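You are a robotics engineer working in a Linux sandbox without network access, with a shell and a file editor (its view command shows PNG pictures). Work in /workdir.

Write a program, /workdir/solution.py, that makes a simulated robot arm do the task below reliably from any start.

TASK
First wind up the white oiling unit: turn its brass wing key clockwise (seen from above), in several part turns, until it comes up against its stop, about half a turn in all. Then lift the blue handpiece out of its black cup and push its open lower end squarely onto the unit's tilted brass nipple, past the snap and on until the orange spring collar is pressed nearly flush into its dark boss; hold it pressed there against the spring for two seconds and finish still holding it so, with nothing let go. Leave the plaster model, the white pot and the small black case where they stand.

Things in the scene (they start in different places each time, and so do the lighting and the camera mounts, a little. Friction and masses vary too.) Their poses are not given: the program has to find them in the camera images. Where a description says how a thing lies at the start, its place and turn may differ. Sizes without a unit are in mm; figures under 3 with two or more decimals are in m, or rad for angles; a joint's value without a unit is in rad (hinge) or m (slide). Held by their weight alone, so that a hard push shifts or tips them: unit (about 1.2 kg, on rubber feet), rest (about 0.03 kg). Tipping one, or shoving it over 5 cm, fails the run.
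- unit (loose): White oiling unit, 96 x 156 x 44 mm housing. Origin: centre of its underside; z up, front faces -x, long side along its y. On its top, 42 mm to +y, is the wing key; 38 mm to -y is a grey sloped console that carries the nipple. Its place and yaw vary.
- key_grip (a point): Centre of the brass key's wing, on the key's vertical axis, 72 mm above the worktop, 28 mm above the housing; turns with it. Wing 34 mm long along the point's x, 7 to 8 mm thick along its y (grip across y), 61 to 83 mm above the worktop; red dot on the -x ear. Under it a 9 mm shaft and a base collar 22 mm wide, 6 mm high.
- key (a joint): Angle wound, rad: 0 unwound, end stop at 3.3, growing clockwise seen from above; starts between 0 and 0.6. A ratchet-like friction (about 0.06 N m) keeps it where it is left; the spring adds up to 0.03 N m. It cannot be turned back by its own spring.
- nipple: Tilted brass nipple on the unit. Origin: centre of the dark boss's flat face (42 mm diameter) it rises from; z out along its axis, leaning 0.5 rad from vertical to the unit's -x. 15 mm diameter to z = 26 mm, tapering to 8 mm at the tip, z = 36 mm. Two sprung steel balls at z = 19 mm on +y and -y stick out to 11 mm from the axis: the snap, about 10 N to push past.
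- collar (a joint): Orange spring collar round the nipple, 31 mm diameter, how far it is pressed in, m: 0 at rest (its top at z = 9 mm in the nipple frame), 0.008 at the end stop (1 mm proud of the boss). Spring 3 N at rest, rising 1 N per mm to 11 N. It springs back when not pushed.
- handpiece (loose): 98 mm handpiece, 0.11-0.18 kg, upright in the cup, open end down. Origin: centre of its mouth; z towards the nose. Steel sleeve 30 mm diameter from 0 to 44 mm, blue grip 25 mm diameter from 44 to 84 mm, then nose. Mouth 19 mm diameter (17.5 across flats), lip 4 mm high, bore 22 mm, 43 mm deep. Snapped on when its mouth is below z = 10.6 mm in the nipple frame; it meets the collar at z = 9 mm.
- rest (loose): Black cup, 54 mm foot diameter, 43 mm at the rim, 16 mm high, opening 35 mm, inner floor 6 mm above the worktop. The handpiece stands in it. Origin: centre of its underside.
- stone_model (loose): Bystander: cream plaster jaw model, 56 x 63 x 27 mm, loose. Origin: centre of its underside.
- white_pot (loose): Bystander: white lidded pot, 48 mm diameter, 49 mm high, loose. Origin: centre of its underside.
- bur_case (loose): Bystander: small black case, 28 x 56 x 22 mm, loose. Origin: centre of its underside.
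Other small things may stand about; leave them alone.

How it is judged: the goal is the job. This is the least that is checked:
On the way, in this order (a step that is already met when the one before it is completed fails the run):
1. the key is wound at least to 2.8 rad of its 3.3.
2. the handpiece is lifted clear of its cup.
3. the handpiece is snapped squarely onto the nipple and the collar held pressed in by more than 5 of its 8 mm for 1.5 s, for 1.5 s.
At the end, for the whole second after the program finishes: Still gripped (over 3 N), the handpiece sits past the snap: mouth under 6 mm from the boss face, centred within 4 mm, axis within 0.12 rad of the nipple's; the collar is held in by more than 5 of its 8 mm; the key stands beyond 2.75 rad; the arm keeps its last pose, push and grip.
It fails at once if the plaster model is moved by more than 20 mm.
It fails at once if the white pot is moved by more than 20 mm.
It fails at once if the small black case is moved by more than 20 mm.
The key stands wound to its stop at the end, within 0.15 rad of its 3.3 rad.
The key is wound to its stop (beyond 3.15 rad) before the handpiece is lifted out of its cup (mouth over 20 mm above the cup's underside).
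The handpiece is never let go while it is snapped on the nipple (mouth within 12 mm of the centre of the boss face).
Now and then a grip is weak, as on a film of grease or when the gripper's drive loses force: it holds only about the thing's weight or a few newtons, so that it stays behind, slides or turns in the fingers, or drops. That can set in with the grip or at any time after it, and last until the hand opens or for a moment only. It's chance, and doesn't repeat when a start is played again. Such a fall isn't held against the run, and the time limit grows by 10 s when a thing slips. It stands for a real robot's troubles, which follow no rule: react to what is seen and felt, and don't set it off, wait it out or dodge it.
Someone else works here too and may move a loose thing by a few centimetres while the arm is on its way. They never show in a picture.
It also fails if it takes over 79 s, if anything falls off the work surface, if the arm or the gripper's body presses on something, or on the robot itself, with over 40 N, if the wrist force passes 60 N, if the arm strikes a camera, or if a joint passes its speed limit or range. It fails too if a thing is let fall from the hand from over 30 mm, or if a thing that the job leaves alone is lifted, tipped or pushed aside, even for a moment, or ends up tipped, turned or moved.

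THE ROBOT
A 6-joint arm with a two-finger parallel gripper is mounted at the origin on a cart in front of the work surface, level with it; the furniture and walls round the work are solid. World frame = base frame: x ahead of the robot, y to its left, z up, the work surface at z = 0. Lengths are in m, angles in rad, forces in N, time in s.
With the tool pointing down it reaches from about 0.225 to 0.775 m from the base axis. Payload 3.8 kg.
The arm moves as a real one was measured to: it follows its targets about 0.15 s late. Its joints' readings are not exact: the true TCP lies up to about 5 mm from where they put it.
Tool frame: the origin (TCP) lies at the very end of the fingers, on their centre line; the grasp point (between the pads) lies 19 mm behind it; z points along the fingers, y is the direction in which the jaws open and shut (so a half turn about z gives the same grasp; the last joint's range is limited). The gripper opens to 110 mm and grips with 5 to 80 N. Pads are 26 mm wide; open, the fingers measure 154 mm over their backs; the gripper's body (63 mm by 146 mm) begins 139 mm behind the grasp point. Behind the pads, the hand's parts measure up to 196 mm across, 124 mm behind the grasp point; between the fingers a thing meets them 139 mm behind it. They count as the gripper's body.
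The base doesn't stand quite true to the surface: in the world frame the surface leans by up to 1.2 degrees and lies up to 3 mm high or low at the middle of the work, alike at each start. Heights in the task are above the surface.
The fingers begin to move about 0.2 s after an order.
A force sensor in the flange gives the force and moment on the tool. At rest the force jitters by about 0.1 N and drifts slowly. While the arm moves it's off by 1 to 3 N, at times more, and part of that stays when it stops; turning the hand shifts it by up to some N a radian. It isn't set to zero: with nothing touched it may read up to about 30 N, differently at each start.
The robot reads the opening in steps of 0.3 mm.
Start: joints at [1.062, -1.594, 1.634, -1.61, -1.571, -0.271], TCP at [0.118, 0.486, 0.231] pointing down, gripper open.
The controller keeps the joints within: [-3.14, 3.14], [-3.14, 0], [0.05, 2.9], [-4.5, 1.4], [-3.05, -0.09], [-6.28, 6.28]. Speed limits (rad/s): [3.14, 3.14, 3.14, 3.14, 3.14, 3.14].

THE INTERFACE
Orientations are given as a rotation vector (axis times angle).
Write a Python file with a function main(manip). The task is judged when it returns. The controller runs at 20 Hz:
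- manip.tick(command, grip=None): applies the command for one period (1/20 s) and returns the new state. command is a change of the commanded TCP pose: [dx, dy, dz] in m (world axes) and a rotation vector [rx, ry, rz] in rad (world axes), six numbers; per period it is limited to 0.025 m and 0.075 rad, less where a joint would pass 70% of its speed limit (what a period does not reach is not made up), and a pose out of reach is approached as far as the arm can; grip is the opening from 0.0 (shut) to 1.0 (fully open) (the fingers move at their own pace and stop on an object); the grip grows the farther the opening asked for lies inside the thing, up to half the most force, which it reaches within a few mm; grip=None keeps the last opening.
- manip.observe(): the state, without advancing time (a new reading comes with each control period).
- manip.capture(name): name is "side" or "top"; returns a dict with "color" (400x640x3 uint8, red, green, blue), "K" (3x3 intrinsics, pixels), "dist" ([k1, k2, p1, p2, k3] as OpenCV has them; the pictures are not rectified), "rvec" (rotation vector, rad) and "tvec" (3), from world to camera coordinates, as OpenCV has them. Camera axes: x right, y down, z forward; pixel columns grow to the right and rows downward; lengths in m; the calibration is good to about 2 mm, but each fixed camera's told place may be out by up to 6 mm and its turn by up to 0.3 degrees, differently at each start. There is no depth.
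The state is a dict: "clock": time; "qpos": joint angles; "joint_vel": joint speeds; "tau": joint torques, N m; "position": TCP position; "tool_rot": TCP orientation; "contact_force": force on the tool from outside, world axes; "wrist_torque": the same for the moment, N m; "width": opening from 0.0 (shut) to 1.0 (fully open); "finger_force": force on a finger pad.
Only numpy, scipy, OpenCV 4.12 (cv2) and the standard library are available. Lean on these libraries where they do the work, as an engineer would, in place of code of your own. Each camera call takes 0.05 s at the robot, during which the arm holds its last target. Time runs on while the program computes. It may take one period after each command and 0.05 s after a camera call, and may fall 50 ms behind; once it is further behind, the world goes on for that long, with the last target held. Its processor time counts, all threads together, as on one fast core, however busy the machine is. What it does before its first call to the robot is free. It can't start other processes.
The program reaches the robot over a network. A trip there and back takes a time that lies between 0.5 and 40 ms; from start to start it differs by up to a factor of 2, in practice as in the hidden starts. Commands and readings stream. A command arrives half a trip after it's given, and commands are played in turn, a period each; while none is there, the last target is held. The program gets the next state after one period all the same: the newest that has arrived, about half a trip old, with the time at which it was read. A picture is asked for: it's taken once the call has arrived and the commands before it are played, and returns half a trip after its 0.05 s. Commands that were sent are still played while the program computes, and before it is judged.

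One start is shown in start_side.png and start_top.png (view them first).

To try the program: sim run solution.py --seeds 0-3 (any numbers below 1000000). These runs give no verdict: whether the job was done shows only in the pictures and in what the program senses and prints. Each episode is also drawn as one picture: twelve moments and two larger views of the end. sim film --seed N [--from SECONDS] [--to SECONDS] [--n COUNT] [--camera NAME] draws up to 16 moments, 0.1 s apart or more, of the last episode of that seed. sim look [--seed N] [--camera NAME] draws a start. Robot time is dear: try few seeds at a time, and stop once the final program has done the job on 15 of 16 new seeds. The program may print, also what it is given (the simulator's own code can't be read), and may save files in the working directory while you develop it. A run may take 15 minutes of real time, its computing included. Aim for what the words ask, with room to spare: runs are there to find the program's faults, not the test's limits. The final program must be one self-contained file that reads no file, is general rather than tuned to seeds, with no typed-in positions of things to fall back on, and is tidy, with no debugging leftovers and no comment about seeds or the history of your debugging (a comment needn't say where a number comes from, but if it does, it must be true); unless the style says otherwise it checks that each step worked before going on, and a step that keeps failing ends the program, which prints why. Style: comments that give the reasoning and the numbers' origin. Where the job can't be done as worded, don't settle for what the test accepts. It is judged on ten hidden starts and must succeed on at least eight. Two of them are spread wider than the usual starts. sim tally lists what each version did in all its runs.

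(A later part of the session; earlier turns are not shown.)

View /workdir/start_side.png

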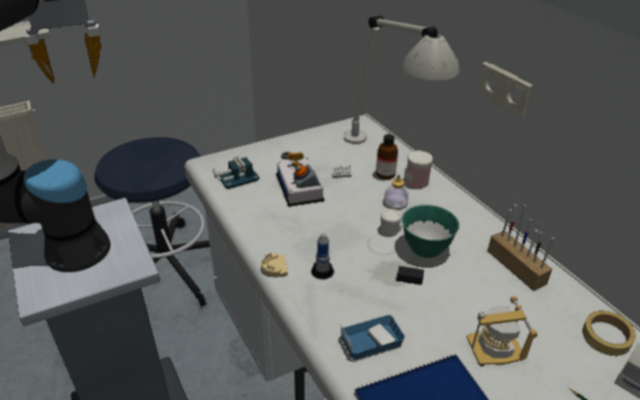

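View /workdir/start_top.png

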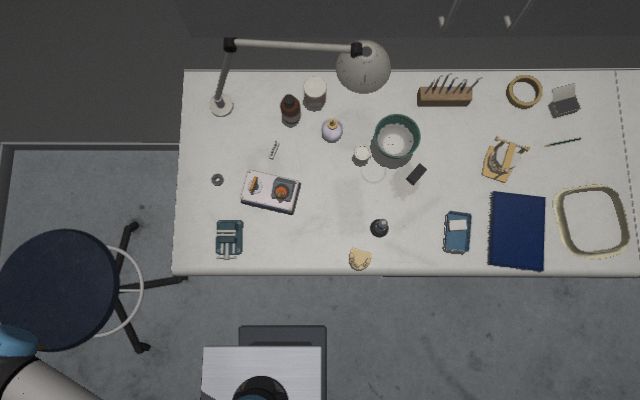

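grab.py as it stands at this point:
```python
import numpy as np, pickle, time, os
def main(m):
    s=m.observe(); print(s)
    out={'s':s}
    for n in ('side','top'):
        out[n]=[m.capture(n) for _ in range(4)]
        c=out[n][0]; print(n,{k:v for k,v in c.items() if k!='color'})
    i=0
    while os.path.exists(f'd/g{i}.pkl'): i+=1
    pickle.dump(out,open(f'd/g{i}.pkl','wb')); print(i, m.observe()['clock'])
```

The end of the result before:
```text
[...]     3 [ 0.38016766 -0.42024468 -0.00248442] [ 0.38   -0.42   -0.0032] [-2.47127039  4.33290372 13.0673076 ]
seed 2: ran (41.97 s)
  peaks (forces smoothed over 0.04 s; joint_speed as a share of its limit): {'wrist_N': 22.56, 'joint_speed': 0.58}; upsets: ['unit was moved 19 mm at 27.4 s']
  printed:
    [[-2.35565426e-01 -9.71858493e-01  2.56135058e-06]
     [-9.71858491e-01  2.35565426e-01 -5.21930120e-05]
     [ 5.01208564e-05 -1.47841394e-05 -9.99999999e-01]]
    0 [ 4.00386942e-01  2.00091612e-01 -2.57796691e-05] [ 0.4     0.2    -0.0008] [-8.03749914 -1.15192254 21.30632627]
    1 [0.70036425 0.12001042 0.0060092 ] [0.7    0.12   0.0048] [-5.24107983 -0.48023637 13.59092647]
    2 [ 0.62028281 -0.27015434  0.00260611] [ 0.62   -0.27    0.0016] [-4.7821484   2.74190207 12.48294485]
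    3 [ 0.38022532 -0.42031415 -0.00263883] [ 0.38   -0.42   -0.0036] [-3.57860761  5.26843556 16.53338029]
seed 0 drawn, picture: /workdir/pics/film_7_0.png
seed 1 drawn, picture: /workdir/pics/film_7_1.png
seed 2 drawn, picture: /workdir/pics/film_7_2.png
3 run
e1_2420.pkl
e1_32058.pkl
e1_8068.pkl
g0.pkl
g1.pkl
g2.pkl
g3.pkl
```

```bash
cd /workdir; cat > v3.py <<'E'
import pickle,cv2,numpy as np
np.set_printoptions(precision=3,suppress=True,linewidth=200)
L,caps=pickle.load(open('d/e1_32058.pkl','rb'))
f0=L[0]['contact_force'];t0=L[0]['wrist_torque']
def show(tag,a=0,b=None,st=1):
    print(tag)
    for l in [l for l in L if l['tag']==tag][a:b:st]: print('%.3f'%l['clock'],l['position']*1e3,(l['cp']-l['position'])*1e3,l['contact_force']-f0,l['wrist_torque']-t0,'%.1f %.1f'%(l['width']*110,l['finger_force']))
show('touch0',-16);show('touch1',0,12);show('open',0,24,2);show('close',0,24,2);show('rot',st=3);show('tilt',st=3);show('slow',st=2);show('go',0,70,3)
rows=[np.hstack([c['top']['color'],c['side']['color']]) for c in (caps[2],caps[3],caps[5],caps[6])]
cv2.imwrite('a.png',np.vstack(rows)[...,::-1])
E
python3 v3.py
```

View /workdir/a.png

View /workdir/pics/film_7_2.png

```text
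touch0
5.575 [400.025 200.034   3.331] [-0.025 -0.034 -1.331] [-9.609 -8.331 -0.029] [-0.428  0.248 -0.014] 0.3 0.0
5.625 [400.017 200.016   2.917] [-0.017 -0.016 -1.317] [-9.869 -8.111  0.196] [-0.441  0.253 -0.007] 0.3 0.0
5.675 [400.005 200.016   2.515] [-0.005 -0.016 -1.315] [-9.375 -8.428  0.351] [-0.447  0.248 -0.002] 0.3 0.0
5.725 [399.992 200.019   2.114] [ 0.008 -0.019 -1.314] [-9.376 -8.668  0.408] [-0.445  0.239 -0.02 ] 0.3 0.0
5.775 [399.996 200.031   1.707] [ 0.004 -0.031 -1.307] [-9.632 -8.429  0.497] [-0.431  0.25  -0.004] 0.3 0.0
5.825 [400.012 200.037   1.324] [-0.012 -0.037 -1.324] [-9.734 -8.327  0.348] [-0.439  0.25  -0.006] 0.3 0.2
5.875 [400.054 200.058   0.966] [-0.054 -0.058 -1.366] [-10.149  -8.52    3.161] [-0.471  0.449 -0.001] 0.3 1.5
5.925 [400.131 200.047   0.649] [-0.131 -0.047 -1.449] [-11.505  -8.757   7.549] [-0.596  0.963 -0.004] 0.3 3.6
5.975 [400.182 200.051   0.374] [-0.182 -0.051 -1.174] [-13.469  -9.209  12.369] [-0.726  1.561 -0.007] 0.3 6.0
6.025 [400.274 200.051   0.181] [-0.274 -0.051 -0.981] [-15.169  -9.298  16.576] [-0.855  2.158 -0.01 ] 0.3 8.2
6.075 [400.313 200.091   0.075] [-0.313 -0.091 -0.875] [-16.432  -9.684  19.142] [-0.948  2.541 -0.022] 0.3 9.5
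6.125 [400.348 200.093   0.025] [-0.348 -0.093 -0.825] [-16.971  -9.739  20.209] [-1.011  2.746 -0.007] 0.3 10.1
6.175 [400.369 200.076   0.007] [-0.369 -0.076 -0.807] [-17.263  -9.817  20.795] [-1.027  2.851 -0.021] 0.3 10.4
6.225 [400.348 200.107  -0.042] [-0.348 -0.107 -0.758] [-17.505  -9.928  20.829] [-1.053  2.906 -0.015] 0.3 10.6
6.275 [400.365 200.067  -0.03 ] [-0.365 -0.067 -0.77 ] [-17.35   -9.857  21.16 ] [-1.044  2.899 -0.027] 0.3 10.6
6.325 [400.342 200.078  -0.06 ] [-0.342 -0.078 -0.74 ] [-17.38  -10.139  21.18 ] [-1.056  2.909 -0.02 ] 0.3 10.6
touch1
10.425 [699.997 120.013  14.054] [ 0.003 -0.013 -0.454] [-9.367 -8.574  0.349] [-0.439  0.238 -0.011] 0.3 0.0
10.475 [700.006 120.046  14.009] [-0.006 -0.046 -0.809] [-9.513 -8.617  0.489] [-0.447  0.251 -0.008] 0.3 0.0
10.525 [699.991 120.021  13.847] [ 0.009 -0.021 -1.047] [-9.71  -8.496  0.326] [-0.449  0.241 -0.001] 0.3 0.0
10.575 [699.99  120.025  13.561] [ 0.01  -0.025 -1.161] [-9.864 -8.51   0.482] [-0.442  0.239 -0.003] 0.3 0.0
10.625 [699.999 120.033  13.256] [ 0.001 -0.033 -1.256] [-9.636 -8.463  0.561] [-0.441  0.237 -0.015] 0.3 0.0
10.675 [700.06  119.974  12.904] [-0.06   0.026 -1.304] [-9.568 -8.46   0.567] [-0.438  0.24  -0.008] 0.3 0.0
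10.725 [700.018 120.024  12.516] [-0.018 -0.024 -1.316] [-9.722 -8.62   0.466] [-0.448  0.245 -0.014] 0.3 0.0
10.775 [699.979 120.046  12.091] [ 0.021 -0.046 -1.291] [-9.817 -8.34   0.555] [-0.437  0.243 -0.006] 0.3 0.0
10.825 [699.993 120.034  11.698] [ 0.007 -0.034 -1.298] [-9.807 -8.647  0.559] [-0.441  0.248 -0.001] 0.3 0.0
10.875 [700.01  119.991  11.305] [-0.01   0.009 -1.305] [-9.807 -8.275  0.569] [-0.435  0.267 -0.006] 0.3 0.0
10.925 [700.019 120.024  10.936] [-0.019 -0.024 -1.336] [-9.817 -8.3    0.109] [-0.439  0.253 -0.013] 0.3 0.0
10.975 [700.007 120.004  10.524] [-0.007 -0.004 -1.324] [-9.586 -8.552  0.26 ] [-0.431  0.244 -0.008] 0.3 0.0
open
27.858 [ 499.992 -150.008  180.036] [ 0.008  0.008 -0.036] [-9.997 -8.592 -0.131] [-0.471  0.267  0.003] 0.3 0.0
27.958 [ 499.999 -149.979  180.017] [ 0.001 -0.021 -0.017] [-10.177  -8.559  -0.303] [-0.463  0.254 -0.013] 0.3 0.0
28.058 [ 499.999 -149.977  180.024] [ 0.001 -0.023 -0.024] [-9.802 -8.458  0.06 ] [-0.453  0.272 -0.007] 5.2 0.0
28.158 [ 499.986 -149.986  180.028] [ 0.014 -0.014 -0.028] [-10.092  -8.475  -0.068] [-0.461  0.255 -0.002] 39.1 0.0
28.258 [ 500.026 -149.972  180.051] [-0.026 -0.028 -0.051] [-10.177  -8.177  -0.332] [-0.472  0.259  0.001] 79.9 0.0
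28.358 [ 499.985 -149.98   180.002] [ 0.015 -0.02  -0.002] [-9.911 -8.347  0.051] [-0.46   0.259  0.004] 105.8 0.0
28.458 [ 500.005 -149.964  180.007] [-0.005 -0.036 -0.007] [-10.166  -8.174  -0.148] [-0.46   0.26  -0.003] 109.4 0.0
28.558 [ 500.005 -149.975  180.018] [-0.005 -0.025 -0.018] [-10.208  -8.515   0.01 ] [-0.458  0.258 -0.005] 110.0 0.0
28.658 [ 499.999 -149.97   180.03 ] [ 0.001 -0.03  -0.03 ] [-10.007  -8.629  -0.032] [-0.456  0.272  0.005] 110.0 0.0
28.758 [ 500.005 -149.988  180.043] [-0.005 -0.012 -0.043] [-10.051  -8.396   0.05 ] [-0.451  0.256 -0.008] 110.0 0.0
28.858 [ 499.996 -149.985  180.027] [ 0.004 -0.015 -0.027] [-9.907 -8.206  0.03 ] [-0.469  0.264 -0.006] 110.0 0.0
28.958 [ 499.999 -149.998  180.031] [ 0.001 -0.002 -0.031] [-10.006  -8.404  -0.191] [-0.457  0.257 -0.004] 110.0 0.0
close
29.492 [ 499.983 -149.963  179.991] [ 0.017 -0.037  0.009] [-10.065  -8.25    0.071] [-0.456  0.253  0.006] 110.0 0.0
29.592 [ 499.982 -149.969  180.009] [ 0.018 -0.031 -0.009] [-10.198  -8.432  -0.   ] [-0.457  0.256 -0.002] 110.0 0.0
29.692 [ 500.001 -149.974  180.001] [-0.001 -0.026 -0.001] [-9.98  -8.525 -0.022] [-0.456  0.261 -0.001] 105.1 0.0
29.792 [ 500.005 -150.011  180.05 ] [-0.005  0.011 -0.05 ] [-10.208  -8.374  -0.322] [-0.461  0.268  0.003] 71.2 0.0
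29.892 [ 499.988 -149.98   180.007] [ 0.012 -0.02  -0.007] [-9.993 -8.476 -0.034] [-0.461  0.26  -0.002] 35.9 0.0
29.992 [ 500.003 -149.994  180.049] [-0.003 -0.006 -0.049] [-10.058  -8.271  -0.156] [-0.46   0.251  0.002] 28.5 0.0
30.092 [ 499.992 -149.978  180.017] [ 0.008 -0.022 -0.017] [-9.953 -8.482 -0.178] [-0.453  0.257 -0.004] 27.5 0.0
30.192 [ 499.982 -150.     179.988] [0.018 0.    0.012] [-10.099  -8.452   0.002] [-0.463  0.271 -0.012] 27.5 0.0
30.292 [ 499.992 -149.977  180.018] [ 0.008 -0.023 -0.018] [-10.075  -8.25   -0.13 ] [-0.454  0.257  0.001] 27.5 0.0
30.392 [ 500.019 -149.985  180.044] [-0.019 -0.015 -0.044] [-10.106  -8.611  -0.123] [-0.475  0.257 -0.015] 27.5 0.0
30.492 [ 499.993 -149.963  180.016] [ 0.007 -0.037 -0.016] [-10.002  -8.329   0.183] [-0.449  0.258 -0.012] 27.5 0.0
30.592 [ 499.992 -149.985  180.021] [ 0.008 -0.015 -0.021] [-9.931 -8.21  -0.089] [-0.467  0.265 -0.006] 27.5 0.0
rot
31.125 [ 500.    -149.968  180.013] [-0.    -0.032 -0.013] [-10.032  -8.506   0.156] [-0.462  0.257 -0.002] 27.5 0.0
31.275 [ 499.981 -149.982  180.016] [ 0.019 -0.018 -0.016] [-9.593 -8.12  -0.488] [-0.465  0.257 -0.005] 27.5 0.0
31.425 [ 499.998 -149.981  180.015] [ 0.002 -0.019 -0.015] [-10.017  -8.479  -0.024] [-0.45   0.267  0.005] 27.5 0.0
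31.575 [ 499.98  -149.982  180.011] [ 0.02  -0.018 -0.011] [-9.983 -7.397  0.283] [-0.409  0.267 -0.012] 27.5 0.0
31.725 [ 499.97  -149.992  179.977] [ 0.03  -0.008  0.023] [-9.922 -5.761  0.162] [-0.363  0.274 -0.013] 27.5 0.0
31.875 [ 499.995 -149.979  180.012] [ 0.005 -0.021 -0.012] [-9.271 -4.285  0.035] [-0.297  0.266 -0.016] 27.5 0.0
32.025 [ 499.986 -149.971  180.011] [ 0.014 -0.029 -0.011] [-8.646 -3.365  0.428] [-0.268  0.244 -0.013] 27.5 0.0
32.175 [ 499.997 -149.988  180.025] [ 0.003 -0.012 -0.025] [-8.205 -3.013  0.553] [-0.235  0.235 -0.028] 27.5 0.0
32.325 [ 499.985 -150.009  180.021] [ 0.015  0.009 -0.021] [-7.925 -2.698 -0.101] [-0.214  0.242 -0.004] 27.5 0.0
32.475 [ 500.001 -150.004  180.028] [-0.001  0.004 -0.028] [-7.679 -2.453  0.151] [-0.194  0.227 -0.008] 27.5 0.0
32.625 [ 500.013 -149.957  180.004] [-0.013 -0.043 -0.004] [-7.851 -2.539 -0.258] [-0.219  0.242 -0.009] 27.5 0.0
32.908 [ 499.992 -149.968  180.013] [ 0.008 -0.032 -0.013] [-7.769 -2.626 -0.082] [-0.214  0.243 -0.016] 27.5 0.0
33.058 [ 499.986 -149.983  180.019] [ 0.014 -0.017 -0.019] [-7.755 -2.444  0.202] [-0.205  0.226 -0.007] 27.5 0.0
33.208 [ 500.011 -149.968  180.015] [-0.011 -0.032 -0.015] [-6.303 -1.588 -0.103] [-0.184  0.214 -0.01 ] 27.5 0.0
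33.358 [ 499.994 -149.981  180.026] [ 0.006 -0.019 -0.026] [-5.599 -1.676  0.557] [-0.149  0.181 -0.016] 27.5 0.0
33.508 [ 500.005 -149.985  180.016] [-0.005 -0.015 -0.016] [-5.661 -0.376  0.178] [-0.106  0.173 -0.012] 27.5 0.0
33.658 [ 499.979 -149.986  180.011] [ 0.021 -0.014 -0.011] [-3.494 -0.698  0.194] [-0.097  0.119 -0.02 ] 27.5 0.0
33.808 [ 499.989 -149.954  179.996] [ 0.011 -0.046  0.004] [-2.189 -0.272  0.565] [-0.067  0.078 -0.021] 27.5 0.0
33.958 [ 499.983 -149.983  179.993] [ 0.017 -0.017  0.007] [-2.19  -0.283  0.101] [-0.057  0.06  -0.009] 27.5 0.0
34.108 [ 499.99  -150.002  180.022] [ 0.01   0.002 -0.022] [-2.137  0.254  0.199] [-0.056  0.038 -0.012] 27.5 0.0
34.258 [ 499.995 -149.989  179.995] [ 0.005 -0.011  0.005] [-2.022 -0.109  0.215] [-0.055  0.028 -0.012] 27.5 0.0
34.408 [ 499.992 -149.963  180.015] [ 0.008 -0.037 -0.015] [-1.684  0.123  0.009] [-0.049  0.046 -0.005] 27.5 0.0
tilt
37.092 [ 500.008 -149.973  180.017] [-0.008 -0.027 -0.017] [-9.814 -8.349  0.166] [-0.458  0.254 -0.01 ] 27.5 0.0
37.242 [ 500.207 -150.027  179.962] [-0.207  0.027  0.038] [-9.302 -8.964  0.055] [-0.474  0.18  -0.007] 27.5 0.0
37.392 [ 500.336 -150.029  179.809] [-0.336  0.029  0.191] [-8.982 -8.866 -0.345] [-0.479  0.413 -0.008] 27.5 0.0
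37.542 [ 500.312 -150.099  179.711] [-0.312  0.099  0.289] [-8.933 -9.025 -1.784] [-0.481  0.843 -0.028] 27.5 0.0
37.692 [ 500.158 -150.162  179.663] [-0.158  0.162  0.337] [-9.3   -8.552 -2.644] [-0.487  1.337 -0.04 ] 27.5 0.0
37.842 [ 499.826 -150.065  179.599] [0.174 0.065 0.401] [-9.159 -8.299 -3.538] [-0.483  1.675 -0.042] 27.5 0.0
37.992 [ 499.82  -150.065  179.9  ] [0.18  0.065 0.1  ] [-8.292 -8.    -4.014] [-0.483  1.683 -0.048] 27.5 0.0
38.142 [ 499.956 -150.008  180.011] [ 0.044  0.008 -0.011] [-8.406 -8.322 -3.87 ] [-0.489  1.679 -0.062] 27.5 0.0
38.292 [ 499.982 -149.969  180.003] [ 0.018 -0.031 -0.003] [-7.908 -8.175 -3.773] [-0.489  1.653 -0.059] 27.5 0.0
slow
38.475 [ 499.991 -149.996  180.025] [ 0.509 -0.004 -0.525] [-7.838 -8.499 -3.65 ] [-0.489  1.651 -0.055] 27.5 0.0
38.575 [ 500.26  -149.979  179.775] [ 1.24  -0.021 -1.275] [-8.042 -8.434 -3.5  ] [-0.493  1.663 -0.063] 27.5 0.0
38.675 [ 501.008 -149.973  179.058] [ 1.492 -0.027 -1.558] [-8.366 -7.82  -3.865] [-0.475  1.674 -0.037] 27.5 0.0
38.775 [ 501.924 -149.969  178.113] [ 1.576 -0.031 -1.613] [-8.203 -8.438 -3.623] [-0.497  1.669 -0.055] 27.5 0.0
38.875 [ 502.882 -150.003  177.103] [ 1.618  0.003 -1.603] [-8.438 -8.216 -3.56 ] [-0.479  1.664 -0.042] 27.5 0.0
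38.975 [ 503.884 -150.002  176.136] [ 1.616  0.002 -1.636] [-8.372 -7.879 -3.627] [-0.478  1.662 -0.046] 27.5 0.0
39.075 [ 504.883 -149.975  175.11 ] [ 1.617 -0.025 -1.61 ] [-8.624 -7.766 -3.521] [-0.464  1.672 -0.033] 27.5 0.0
39.175 [ 505.893 -149.99   174.152] [ 1.607 -0.01  -1.652] [-8.813 -7.771 -3.583] [-0.47   1.666 -0.031] 27.5 0.0
39.275 [ 506.887 -149.962  173.116] [ 1.613 -0.038 -1.616] [-8.623 -8.264 -3.627] [-0.486  1.659 -0.053] 27.5 0.0
39.375 [ 507.906 -149.981  172.151] [ 1.594 -0.019 -1.651] [-8.687 -7.785 -3.251] [-0.468  1.656 -0.045] 27.5 0.0
39.475 [ 508.883 -149.98   171.135] [ 1.617 -0.02  -1.635] [-8.881 -7.987 -3.319] [-0.47   1.679 -0.042] 27.5 0.0
39.575 [ 509.892 -149.975  170.146] [ 1.608 -0.025 -1.646] [-8.267 -7.779 -3.798] [-0.474  1.666 -0.038] 27.5 0.0
39.675 [ 510.896 -149.996  169.131] [ 1.604 -0.004 -1.631] [-8.678 -8.002 -3.084] [-0.464  1.672 -0.042] 27.5 0.0
39.775 [ 511.891 -149.968  168.116] [ 1.609 -0.032 -1.616] [-8.768 -8.264 -3.142] [-0.48   1.669 -0.046] 27.5 0.0
39.875 [ 512.895 -150.004  167.142] [ 1.605  0.004 -1.642] [-8.494 -7.922 -3.65 ] [-0.467  1.663 -0.046] 27.5 0.0
39.975 [ 513.88  -149.99   166.136] [ 1.12  -0.01  -1.136] [-8.55  -8.246 -3.854] [-0.481  1.681 -0.048] 27.5 0.0
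40.075 [ 514.616 -149.977  165.369] [ 0.384 -0.023 -0.369] [-8.997 -8.145 -3.89 ] [-0.484  1.675 -0.046] 27.5 0.0
40.175 [ 514.912 -149.969  165.12 ] [ 0.088 -0.031 -0.12 ] [-8.472 -8.094 -3.494] [-0.476  1.67  -0.054] 27.5 0.0
40.275 [ 514.976 -149.969  165.069] [ 0.024 -0.031 -0.069] [-8.5   -8.359 -3.665] [-0.486  1.675 -0.039] 27.5 0.0
40.375 [ 514.975 -149.998  164.992] [ 0.025 -0.002  0.008] [-8.64  -8.359 -3.771] [-0.486  1.671 -0.052] 27.5 0.0
go
0.175 [117.764 485.925 231.099] [ 0.423 -0.434 -0.062] [0. 0. 0.] [0. 0. 0.] 110.0 0.0
0.325 [118.727 484.964 230.974] [ 5.341 -5.431 -0.585] [-0.715  0.094  0.249] [ 0.045  0.06  -0.012] 110.0 0.0
0.475 [124.407 479.225 230.339] [ 11.73  -11.919  -1.279] [-0.571  0.47  -0.654] [ 0.071  0.083 -0.007] 71.2 0.0
0.625 [136.023 467.599 229.146] [ 17.369 -17.772  -1.986] [-2.191  0.782 -0.325] [0.048 0.094 0.005] 12.0 0.0
0.775 [152.916 450.63  227.273] [ 21.911 -22.518  -2.474] [-3.5    0.809  0.36 ] [ 0.04   0.13  -0.015] 0.6 0.0
0.925 [174.037 429.422 225.013] [ 25.402 -26.244  -2.924] [-3.443  0.216 -0.89 ] [ 0.02   0.15  -0.005] 0.3 0.0
1.075 [198.375 404.906 222.338] [ 27.852 -28.865  -3.2  ] [-4.917  0.805  0.038] [-0.034  0.195 -0.004] 0.3 0.0
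1.225 [224.941 378.139 219.41 ] [ 29.243 -30.42   -3.351] [-5.52  -0.661 -0.05 ] [-0.081  0.201 -0.032] 0.3 0.0
1.375 [252.696 350.094 216.344] [ 29.613 -30.867  -3.382] [-6.948 -0.534 -1.077] [-0.135  0.231 -0.014] 0.3 0.0
1.525 [280.677 321.805 213.262] [ 28.921 -30.223  -3.306] [-8.444 -2.061  0.314] [-0.193  0.244 -0.01 ] 0.3 0.0
1.675 [307.825 294.237 210.244] [ 27.222 -28.436  -3.091] [-8.931 -4.161 -0.015] [-0.259  0.251 -0.012] 0.3 0.0
1.825 [333.222 268.419 207.389] [ 24.431 -25.52   -2.725] [-9.034 -4.767  0.238] [-0.327  0.24  -0.011] 0.3 0.0
1.975 [355.812 245.369 204.938] [ 20.601 -21.473  -2.34 ] [-9.358 -6.668  0.024] [-0.374  0.238 -0.022] 0.3 0.0
2.125 [374.608 226.123 202.83 ] [ 15.714 -16.318  -1.764] [-10.15   -6.981  -0.232] [-0.442  0.225 -0.005] 0.3 0.0
2.275 [388.668 211.689 201.256] [  9.709 -10.044  -1.078] [-9.502 -7.429  0.214] [-0.481  0.214  0.003] 0.3 0.0
2.425 [397.011 203.119 200.397] [ 2.989 -3.119 -2.116] [-9.537 -8.345 -0.229] [-0.498  0.193  0.   ] 0.3 0.0
2.575 [399.751 200.525 196.582] [  0.249  -0.525 -16.582] [-9.659 -8.557  1.47 ] [-0.458  0.24  -0.007] 0.3 0.0
2.725 [400.156 200.14  180.674] [ -0.156  -0.14  -18.955] [-9.498 -8.09  -0.557] [-0.444  0.249 -0.01 ] 0.3 0.0
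2.875 [399.891 200.    164.795] [ 0.109 -0.    -9.802] [-9.5   -8.529 -0.818] [-0.429  0.265 -0.003] 0.3 0.0
3.025 [400.217 200.054 154.246] [ -0.217  -0.054 -21.783] [-9.56  -8.847  1.536] [-0.441  0.24   0.003] 0.3 0.0
3.175 [400.461 200.123 132.686] [ -0.461  -0.123 -33.57 ] [-10.038  -8.405   0.623] [-0.434  0.252 -0.006] 0.3 0.0
3.325 [400.622 200.136 100.851] [ -0.622  -0.136 -37.783] [-8.935 -9.112  0.18 ] [-0.433  0.243 -0.005] 0.3 0.0
3.475 [400.549 200.11   65.909] [ -0.549  -0.11  -33.484] [-9.586 -8.238 -0.393] [-0.439  0.249 -0.007] 0.3 0.0
3.625 [400.211 200.038  35.826] [ -0.211  -0.038 -20.524] [-9.968 -8.677 -1.36 ] [-0.444  0.247 -0.007] 0.3 0.0
```

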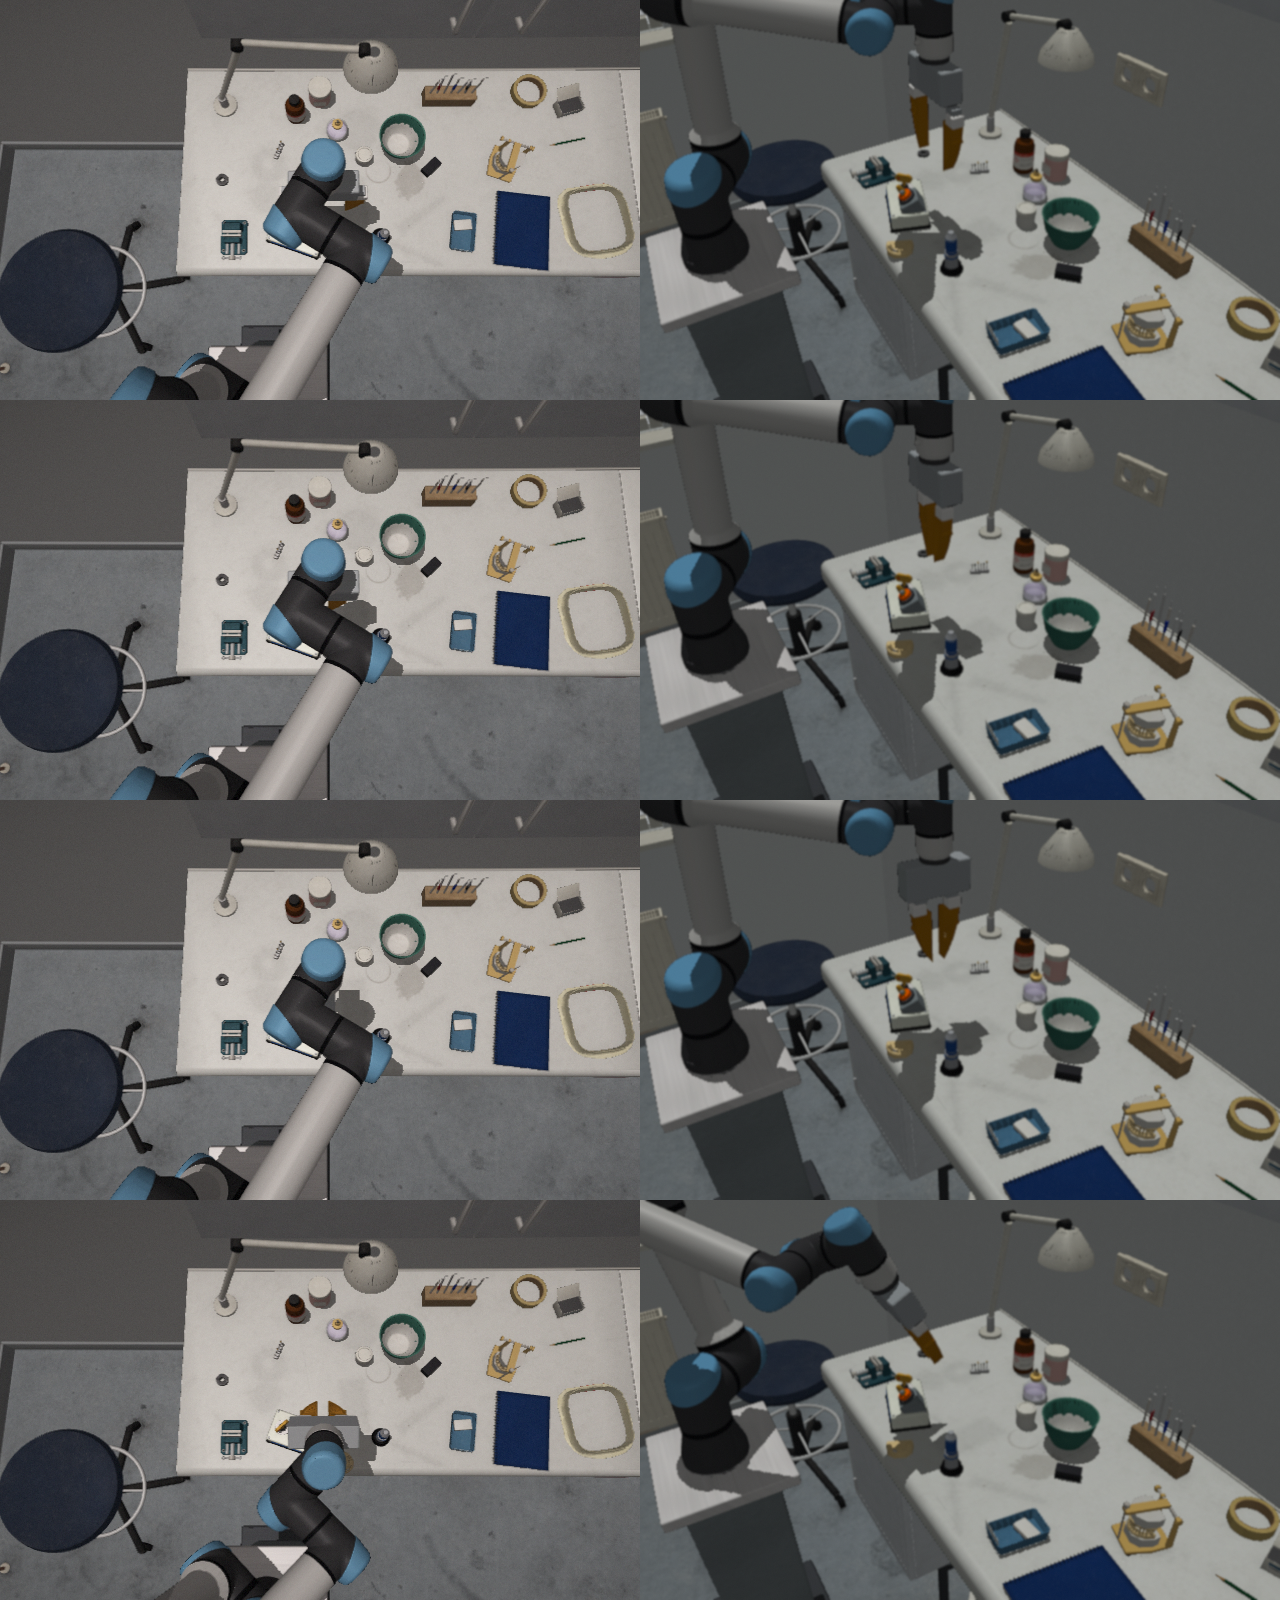

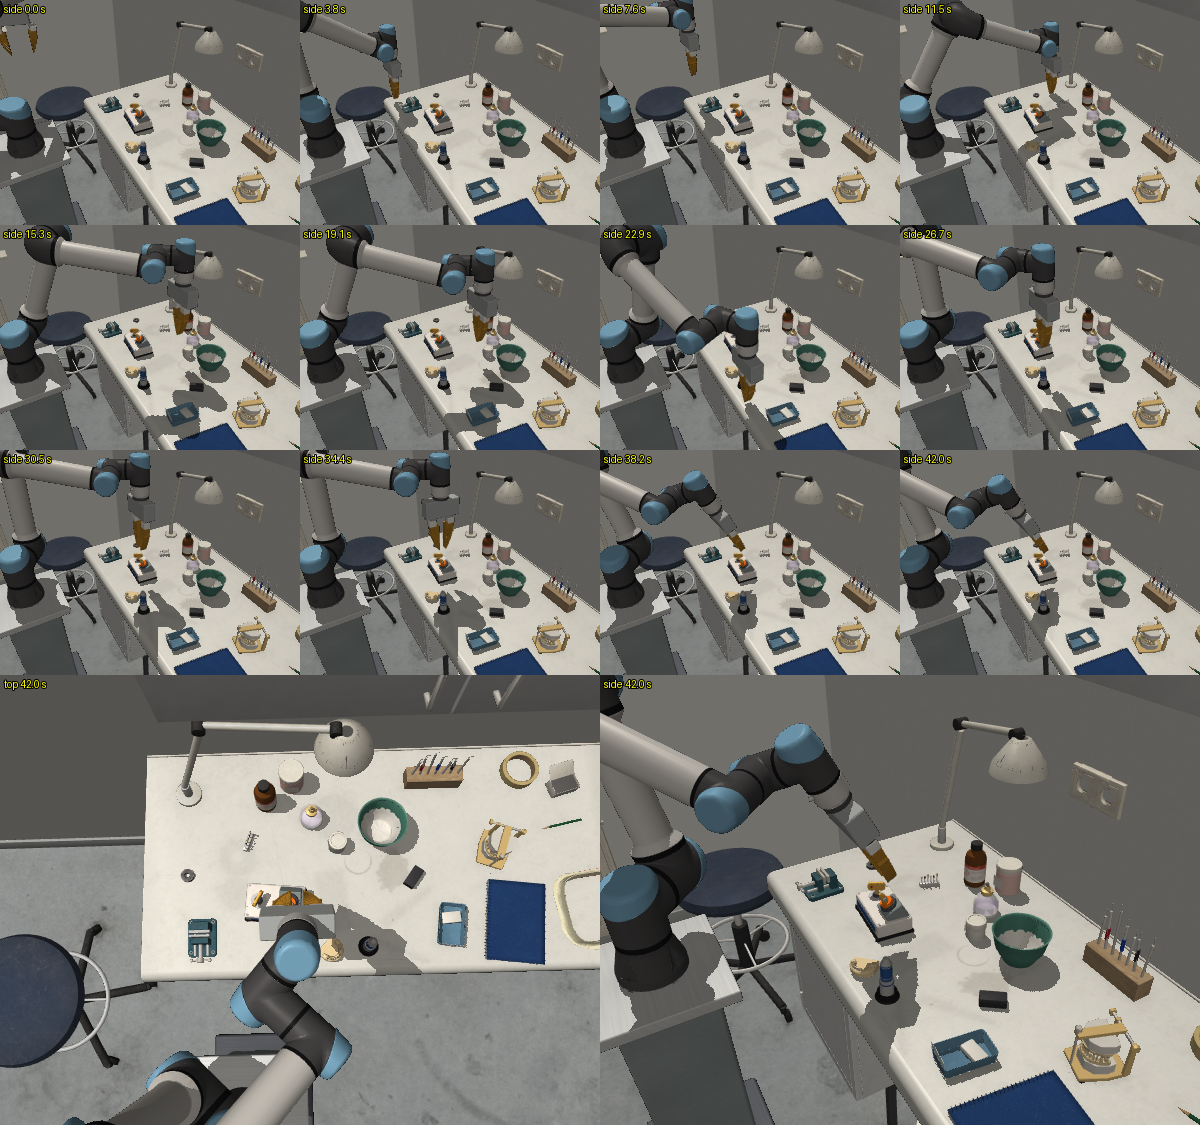

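```bash
cd /workdir; cat > vis.py <<'E'
import cv2
import numpy as np
from scipy.spatial.transform import Rotation as Rot
cv2.setNumThreads(1)
MM=1e-3
TOP_POINT=np.array([0.525,-0.09,0.0025]); TOP_SLOPE=np.array([0.0205,0.0037])
UP=np.r_[-TOP_SLOPE,1.0]/np.linalg.norm(np.r_[TOP_SLOPE,1.0])
LEAN=Rot.align_vectors([UP],[[0,0,1]])[0]
def on_top(x,y): return np.array([x,y,TOP_POINT[2]+TOP_SLOPE@([x,y]-TOP_POINT[:2])])
def rz(a): return Rot.from_rotvec([0,0,a])
def ry(a): return Rot.from_rotvec([0,a,0])

class View:
    def __init__(s,shot):
        s.image=cv2.GaussianBlur(shot['color'].astype(np.float32),(0,0),0.6)
        s.K,s.dist,s.rvec,s.tvec=(np.array(shot[k],float) for k in('K','dist','rvec','tvec'))
        s.R=cv2.Rodrigues(s.rvec)[0]; s.eye=-s.R.T@s.tvec
    def project(s,P): return cv2.projectPoints(np.asarray(P,float).reshape(-1,3),s.rvec,s.tvec,s.K,s.dist)[0].reshape(-1,2)
    def locate(s,px,h):
        ray=s.R.T@np.r_[cv2.undistortPoints(np.array([[px]],float),s.K,s.dist).ravel(),1]
        return s.eye+ray*((TOP_POINT-s.eye)@UP+h)/(ray@UP)

def ring(d,z,n=14):
    a=np.linspace(0,2*np.pi,n,endpoint=False); return np.c_[d/2*np.cos(a),d/2*np.sin(a),np.full(n,z)]*MM
def drum(d0,z0,d1,z1): return np.vstack([ring(d0,z0),ring(d1,z1)])
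def rect(x0,x1,y0,y1,z): return np.array([[x0,y0,z],[x1,y0,z],[x1,y1,z],[x0,y1,z]],float)*MM
def walls(name,lo,hi):
    return [(f'{name}{i}',np.array([lo[i-1],lo[i],hi[i],hi[i-1]]),True) for i in range(4)]
def placed(parts,R,p):
    M=R.as_matrix(); return [(n,v@M.T+p,f) for n,v,f in parts]

G=dict(px=50,py=80,pz0=2,pz=8,hx=48,hy=78,sy=62,sz0=18,sz1=32,bx=3,bz=66,bt=4,cx0=-24,cx1=24,cy=27,fx0=-20,fx1=44,fy=28,dial=40,blur=.9,ky=42,ny=-38,kx=0)
def unit_parts(key,G=G):
    g=type('g',(),G)
    lo,hi=rect(-g.hx,g.hx,-g.hy,g.hy,g.pz),rect(-g.hx,g.hx,-g.hy,g.hy,44)
    parts=[('plinth',np.vstack([rect(-g.px,g.px,-g.py,g.py,z) for z in(g.pz0,g.pz)]),False)]
    parts+=walls('wall',lo,hi)+[('lid',hi,False)]
    parts+=[('stripe',np.array([[-g.hx,g.sy,g.sz0],[-g.hx,-g.sy,g.sz0],[-g.hx,-g.sy,g.sz1],[-g.hx,g.sy,g.sz1]])*MM,True)]
    wl,wh=rect(-17,17,-3.75,3.75,61),rect(-17,17,-3.75,3.75,83)
    k=[('dial',ring(g.dial,44.5),False),('keybase',drum(22,44,22,50),False),('shaft',drum(9,50,9,62),False),('wing',np.vstack([wl,wh]),False),('wingtop',wh,False)]
    parts+=placed(k,rz(-key),np.array([g.kx,g.ky,0])*MM)
    Rn=ry(-.5);pn=np.array([g.bx,g.ny,g.bz])*MM
    ct=Rn.apply(rect(g.cx0,g.cx1,-g.cy,g.cy,-g.bt))+pn
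    parts+=walls('console',rect(g.fx0,g.fx1,g.ny-g.fy,g.ny+g.fy,44),ct)+[('slope',ct,False)]
    n=[('boss',drum(42,-g.bt,42,0),False),('collarside',drum(31,0,31,9),False),('collar',ring(31,9),False),('nipple',np.vstack([drum(15,9,15,26),ring(8,36)]),False)]
    n+=[('ball',ring(8,19)+[0,s*7*MM,0],False) for s in(-1,)]
    return parts+placed(n,Rn,pn)
def unit_model(q,G=G): return placed(unit_parts(q[3],G),LEAN*rz(q[2]),on_top(*q[:2]))

SS=4
class Patch:
    def __init__(s,view,parts,margin=7,blur=.9):
        s.view=view; s.blur=blur
        uv=view.project(np.vstack([v for _,v,_ in parts]))
        s.lo=np.clip(np.floor(uv.min(0))-margin,0,[630,390]).astype(int); hi=np.clip(np.ceil(uv.max(0))+margin,s.lo+8,[640,400]).astype(int)
        s.image=view.image[s.lo[1]:hi[1],s.lo[0]:hi[0]]; s.h,s.w=s.image.shape[:2]
        s.names=list(dict.fromkeys(['back']+[n for n,_,_ in parts]))
        s.cell=(np.arange(s.h*SS)[:,None]//SS*s.w+np.arange(s.w*SS)//SS)*len(s.names)
    def labels(s,parts):
        uv=s.view.project(np.vstack([v for _,v,_ in parts]))
        uv=np.round((((uv-s.lo)+.5)*SS-.5)*16).astype(np.int32)
        lab=np.zeros((s.h*SS,s.w*SS),np.uint8);i=0
        for n,v,f in parts:
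            p=uv[i:i+len(v)];i+=len(v)
            if f and cv2.contourArea(p,True)>=0: continue
            cv2.fillConvexPoly(lab,cv2.convexHull(p),s.names.index(n),cv2.LINE_8,4)
        return lab
    def cover(s,parts):
        L=len(s.names)
        c=np.bincount((s.cell+s.labels(parts)).ravel(),minlength=s.h*s.w*L).astype(np.float32)/SS**2
        return cv2.GaussianBlur(c.reshape(s.h,s.w,L),(5,5),s.blur).reshape(-1,L)
    def background(s,C):
        m=(C[:,0].reshape(s.h,s.w)<.98).astype(np.uint8)
        return cv2.inpaint(np.clip(s.image,0,255).astype(np.uint8),m,2,cv2.INPAINT_TELEA).astype(np.float32).reshape(-1,3)
    def explain(s,C,back,w):
        y=s.image.reshape(-1,3)-C[:,:1]*back; A=C[:,1:]; Aw=A*w[:,None]
        mean=(Aw.T@s.image.reshape(-1,3))/(Aw.sum(0)[:,None]+1e-3)
        col=np.linalg.solve(Aw.T@A+.3*np.eye(A.shape[1]),Aw.T@y+.3*mean)
        return col,y-A@col
def fit(view,model,q,steps,iters=8,blur=.9):
    q=np.array(q,float);P=Patch(view,model(q),blur=blur);w=np.ones(P.h*P.w,np.float32)
    free=[i for i,d in enumerate(steps) if d]
    for it in range(iters):
        C=P.cover(model(q));back=P.background(C);col,r=P.explain(C,back,w)
        w=1/(1+(r**2).sum(1)/25**2)
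        J=[]
        for i in free:
            d=np.zeros(len(q));d[i]=steps[i];D=(P.cover(model(q+d))-P.cover(model(q-d)))/2
            J.append((D[:,1:]@col+D[:,:1]*back).ravel())
        J=np.array(J).T;Jw=J*np.repeat(w,3)[:,None]
        dq=np.clip(1.3*np.linalg.solve(Jw.T@J+50*np.eye(len(free)),Jw.T@r.ravel()),-3,3)
        q[free]+=dq*np.array(steps)[free]
        if abs(dq).max()<.07:break
    P.dbg=(C,back,col,r,w,it)
    return q,P
E
cat > calib.py <<'E'
from vis import *
import pickle,time,vis
np.set_printoptions(precision=4,suppress=True,linewidth=200)
init={0:(.455,-.075,-.3,.5),1:(.515,-.075,-.05,.35),2:(.515,-.15,.3,.15),3:(.59,-.02,-.23,.05)}
items=[]
for i in range(4):
    g=pickle.load(open(f'd/g{i}.pkl','rb'))
    for n in('top','side'):
        sh=dict(g[n][0]);sh['color']=np.mean([c['color'] for c in g[n]],0);v=View(sh)
        im=v.image;m=((im[...,0]>2.0*im[...,1])&(im[...,0]>70)&(im[...,0]>4*im[...,2])).astype(np.uint8)
        k,l,st,ce=cv2.connectedComponentsWithStats(m);j=1+st[1:,4].argmax();p=v.locate(ce[j],.072)
        q=np.array(init[i]);q[:2]=(p-rz(q[2]).apply([0,-.038,0]))[:2]
        items.append([v,q,n])
names=[k for k in G if k not in('blur','ky','kx','ny','hx','hy')]
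BL={'top':.65,'side':1.1}
for rnd in range(14):
    H=np.zeros((len(names),)*2);b=np.zeros(len(names));tot=0;ims=[]
    for it in items:
        v,q,n=it;t=time.time();q,P=fit(v,unit_model,q,[1e-3,1e-3,.02,.06],blur=BL[n]);it[1]=q;dt=time.time()-t
        C=P.cover(unit_model(q));back=P.background(C);col,r=P.explain(C,back,P.dbg[4]);w=1/(1+(r**2).sum(1)/25**2)
        def d(a,b): D=(P.cover(a)-P.cover(b))/2;return (D[:,1:]@col+D[:,:1]*back).ravel()
        J=[d(unit_model(q,{**G,k:G[k]+1}),unit_model(q,{**G,k:G[k]-1})) for k in names]
        Jq=np.array([d(unit_model(q+e),unit_model(q-e)) for e in np.diag([1e-3,1e-3,.02,.06])]).T
        sw=np.sqrt(np.repeat(w,3))[:,None];J=np.array(J).T*sw;Jq=Jq*sw
        J=J-Jq@np.linalg.lstsq(Jq,J,rcond=None)[0]
        H+=J.T@J;b+=J.T@(r.ravel()*sw[:,0]);tot+=np.log1p((r**2).sum(1)/625).sum()
        if rnd==13: print(n,q,dt,P.dbg[5])
        a=np.hstack([P.image,P.image-r.reshape(P.h,P.w,3)]);c=np.zeros((80,180,3));c[:a.shape[0],:a.shape[1]]=a[:80,:180];ims.append(c)
    dg=np.clip(1.4*np.linalg.solve(H+300*np.eye(len(names)),b),-2,2)
    for k,x in zip(names,dg):G[k]+=x
    print(tot)
print({k:round(float(x),1) for k,x in G.items()})
cv2.imwrite('a.png',cv2.resize(np.clip(np.vstack([np.hstack(ims[i:i+2]) for i in(0,2,4,6)]),0,255).astype(np.uint8),None,fx=5,fy=5,interpolation=0)[...,::-1])
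E
OMP_NUM_THREADS=1 python3 calib.py
```

View /workdir/a.png

```text
14067.241550717812
12348.3431810145
11683.485491969095
11229.86394324274
10951.65330203799
10846.278661613529
10740.941988119164
10640.379274034796
10717.451178850812
10559.69362750749
10585.034597360414
10514.89237470012
10499.778858098594
top [ 0.4598 -0.0787 -0.3438  0.4724] 0.1291794776916504 7
side [ 0.4507 -0.082  -0.3395  0.472 ] 0.06133604049682617 3
top [ 0.5182 -0.0809 -0.1018  0.4441] 0.0891413688659668 5
side [ 0.5165 -0.0746 -0.1024  0.4111] 0.18908071517944336 7
top [ 0.5186 -0.1528  0.315   0.1598] 0.04895758628845215 2
side [ 0.5222 -0.1676  0.3138  0.2529] 0.08045053482055664 3
top [ 0.5949 -0.0271 -0.2522  0.0725] 0.06575942039489746 3
side [ 0.5943 -0.0328 -0.2591  0.0494] 0.017131328582763672 0
10362.721691868994
{'px': 50.1, 'py': 79.0, 'pz0': 1.8, 'pz': 11.9, 'hx': 48.0, 'hy': 78.0, 'sy': 60.5, 'sz0': 18.0, 'sz1': 32.2, 'bx': -5.4, 'bz': 72.3, 'bt': 6.6, 'cx0': -17.9, 'cx1': 24.3, 'cy': 26.1, 'fx0': -21.6, 'fx1': 38.7, 'fy': 29.1, 'dial': 40.7, 'blur': 0.9, 'ky': 42.0, 'ny': -38.0, 'kx': 0.0}
```

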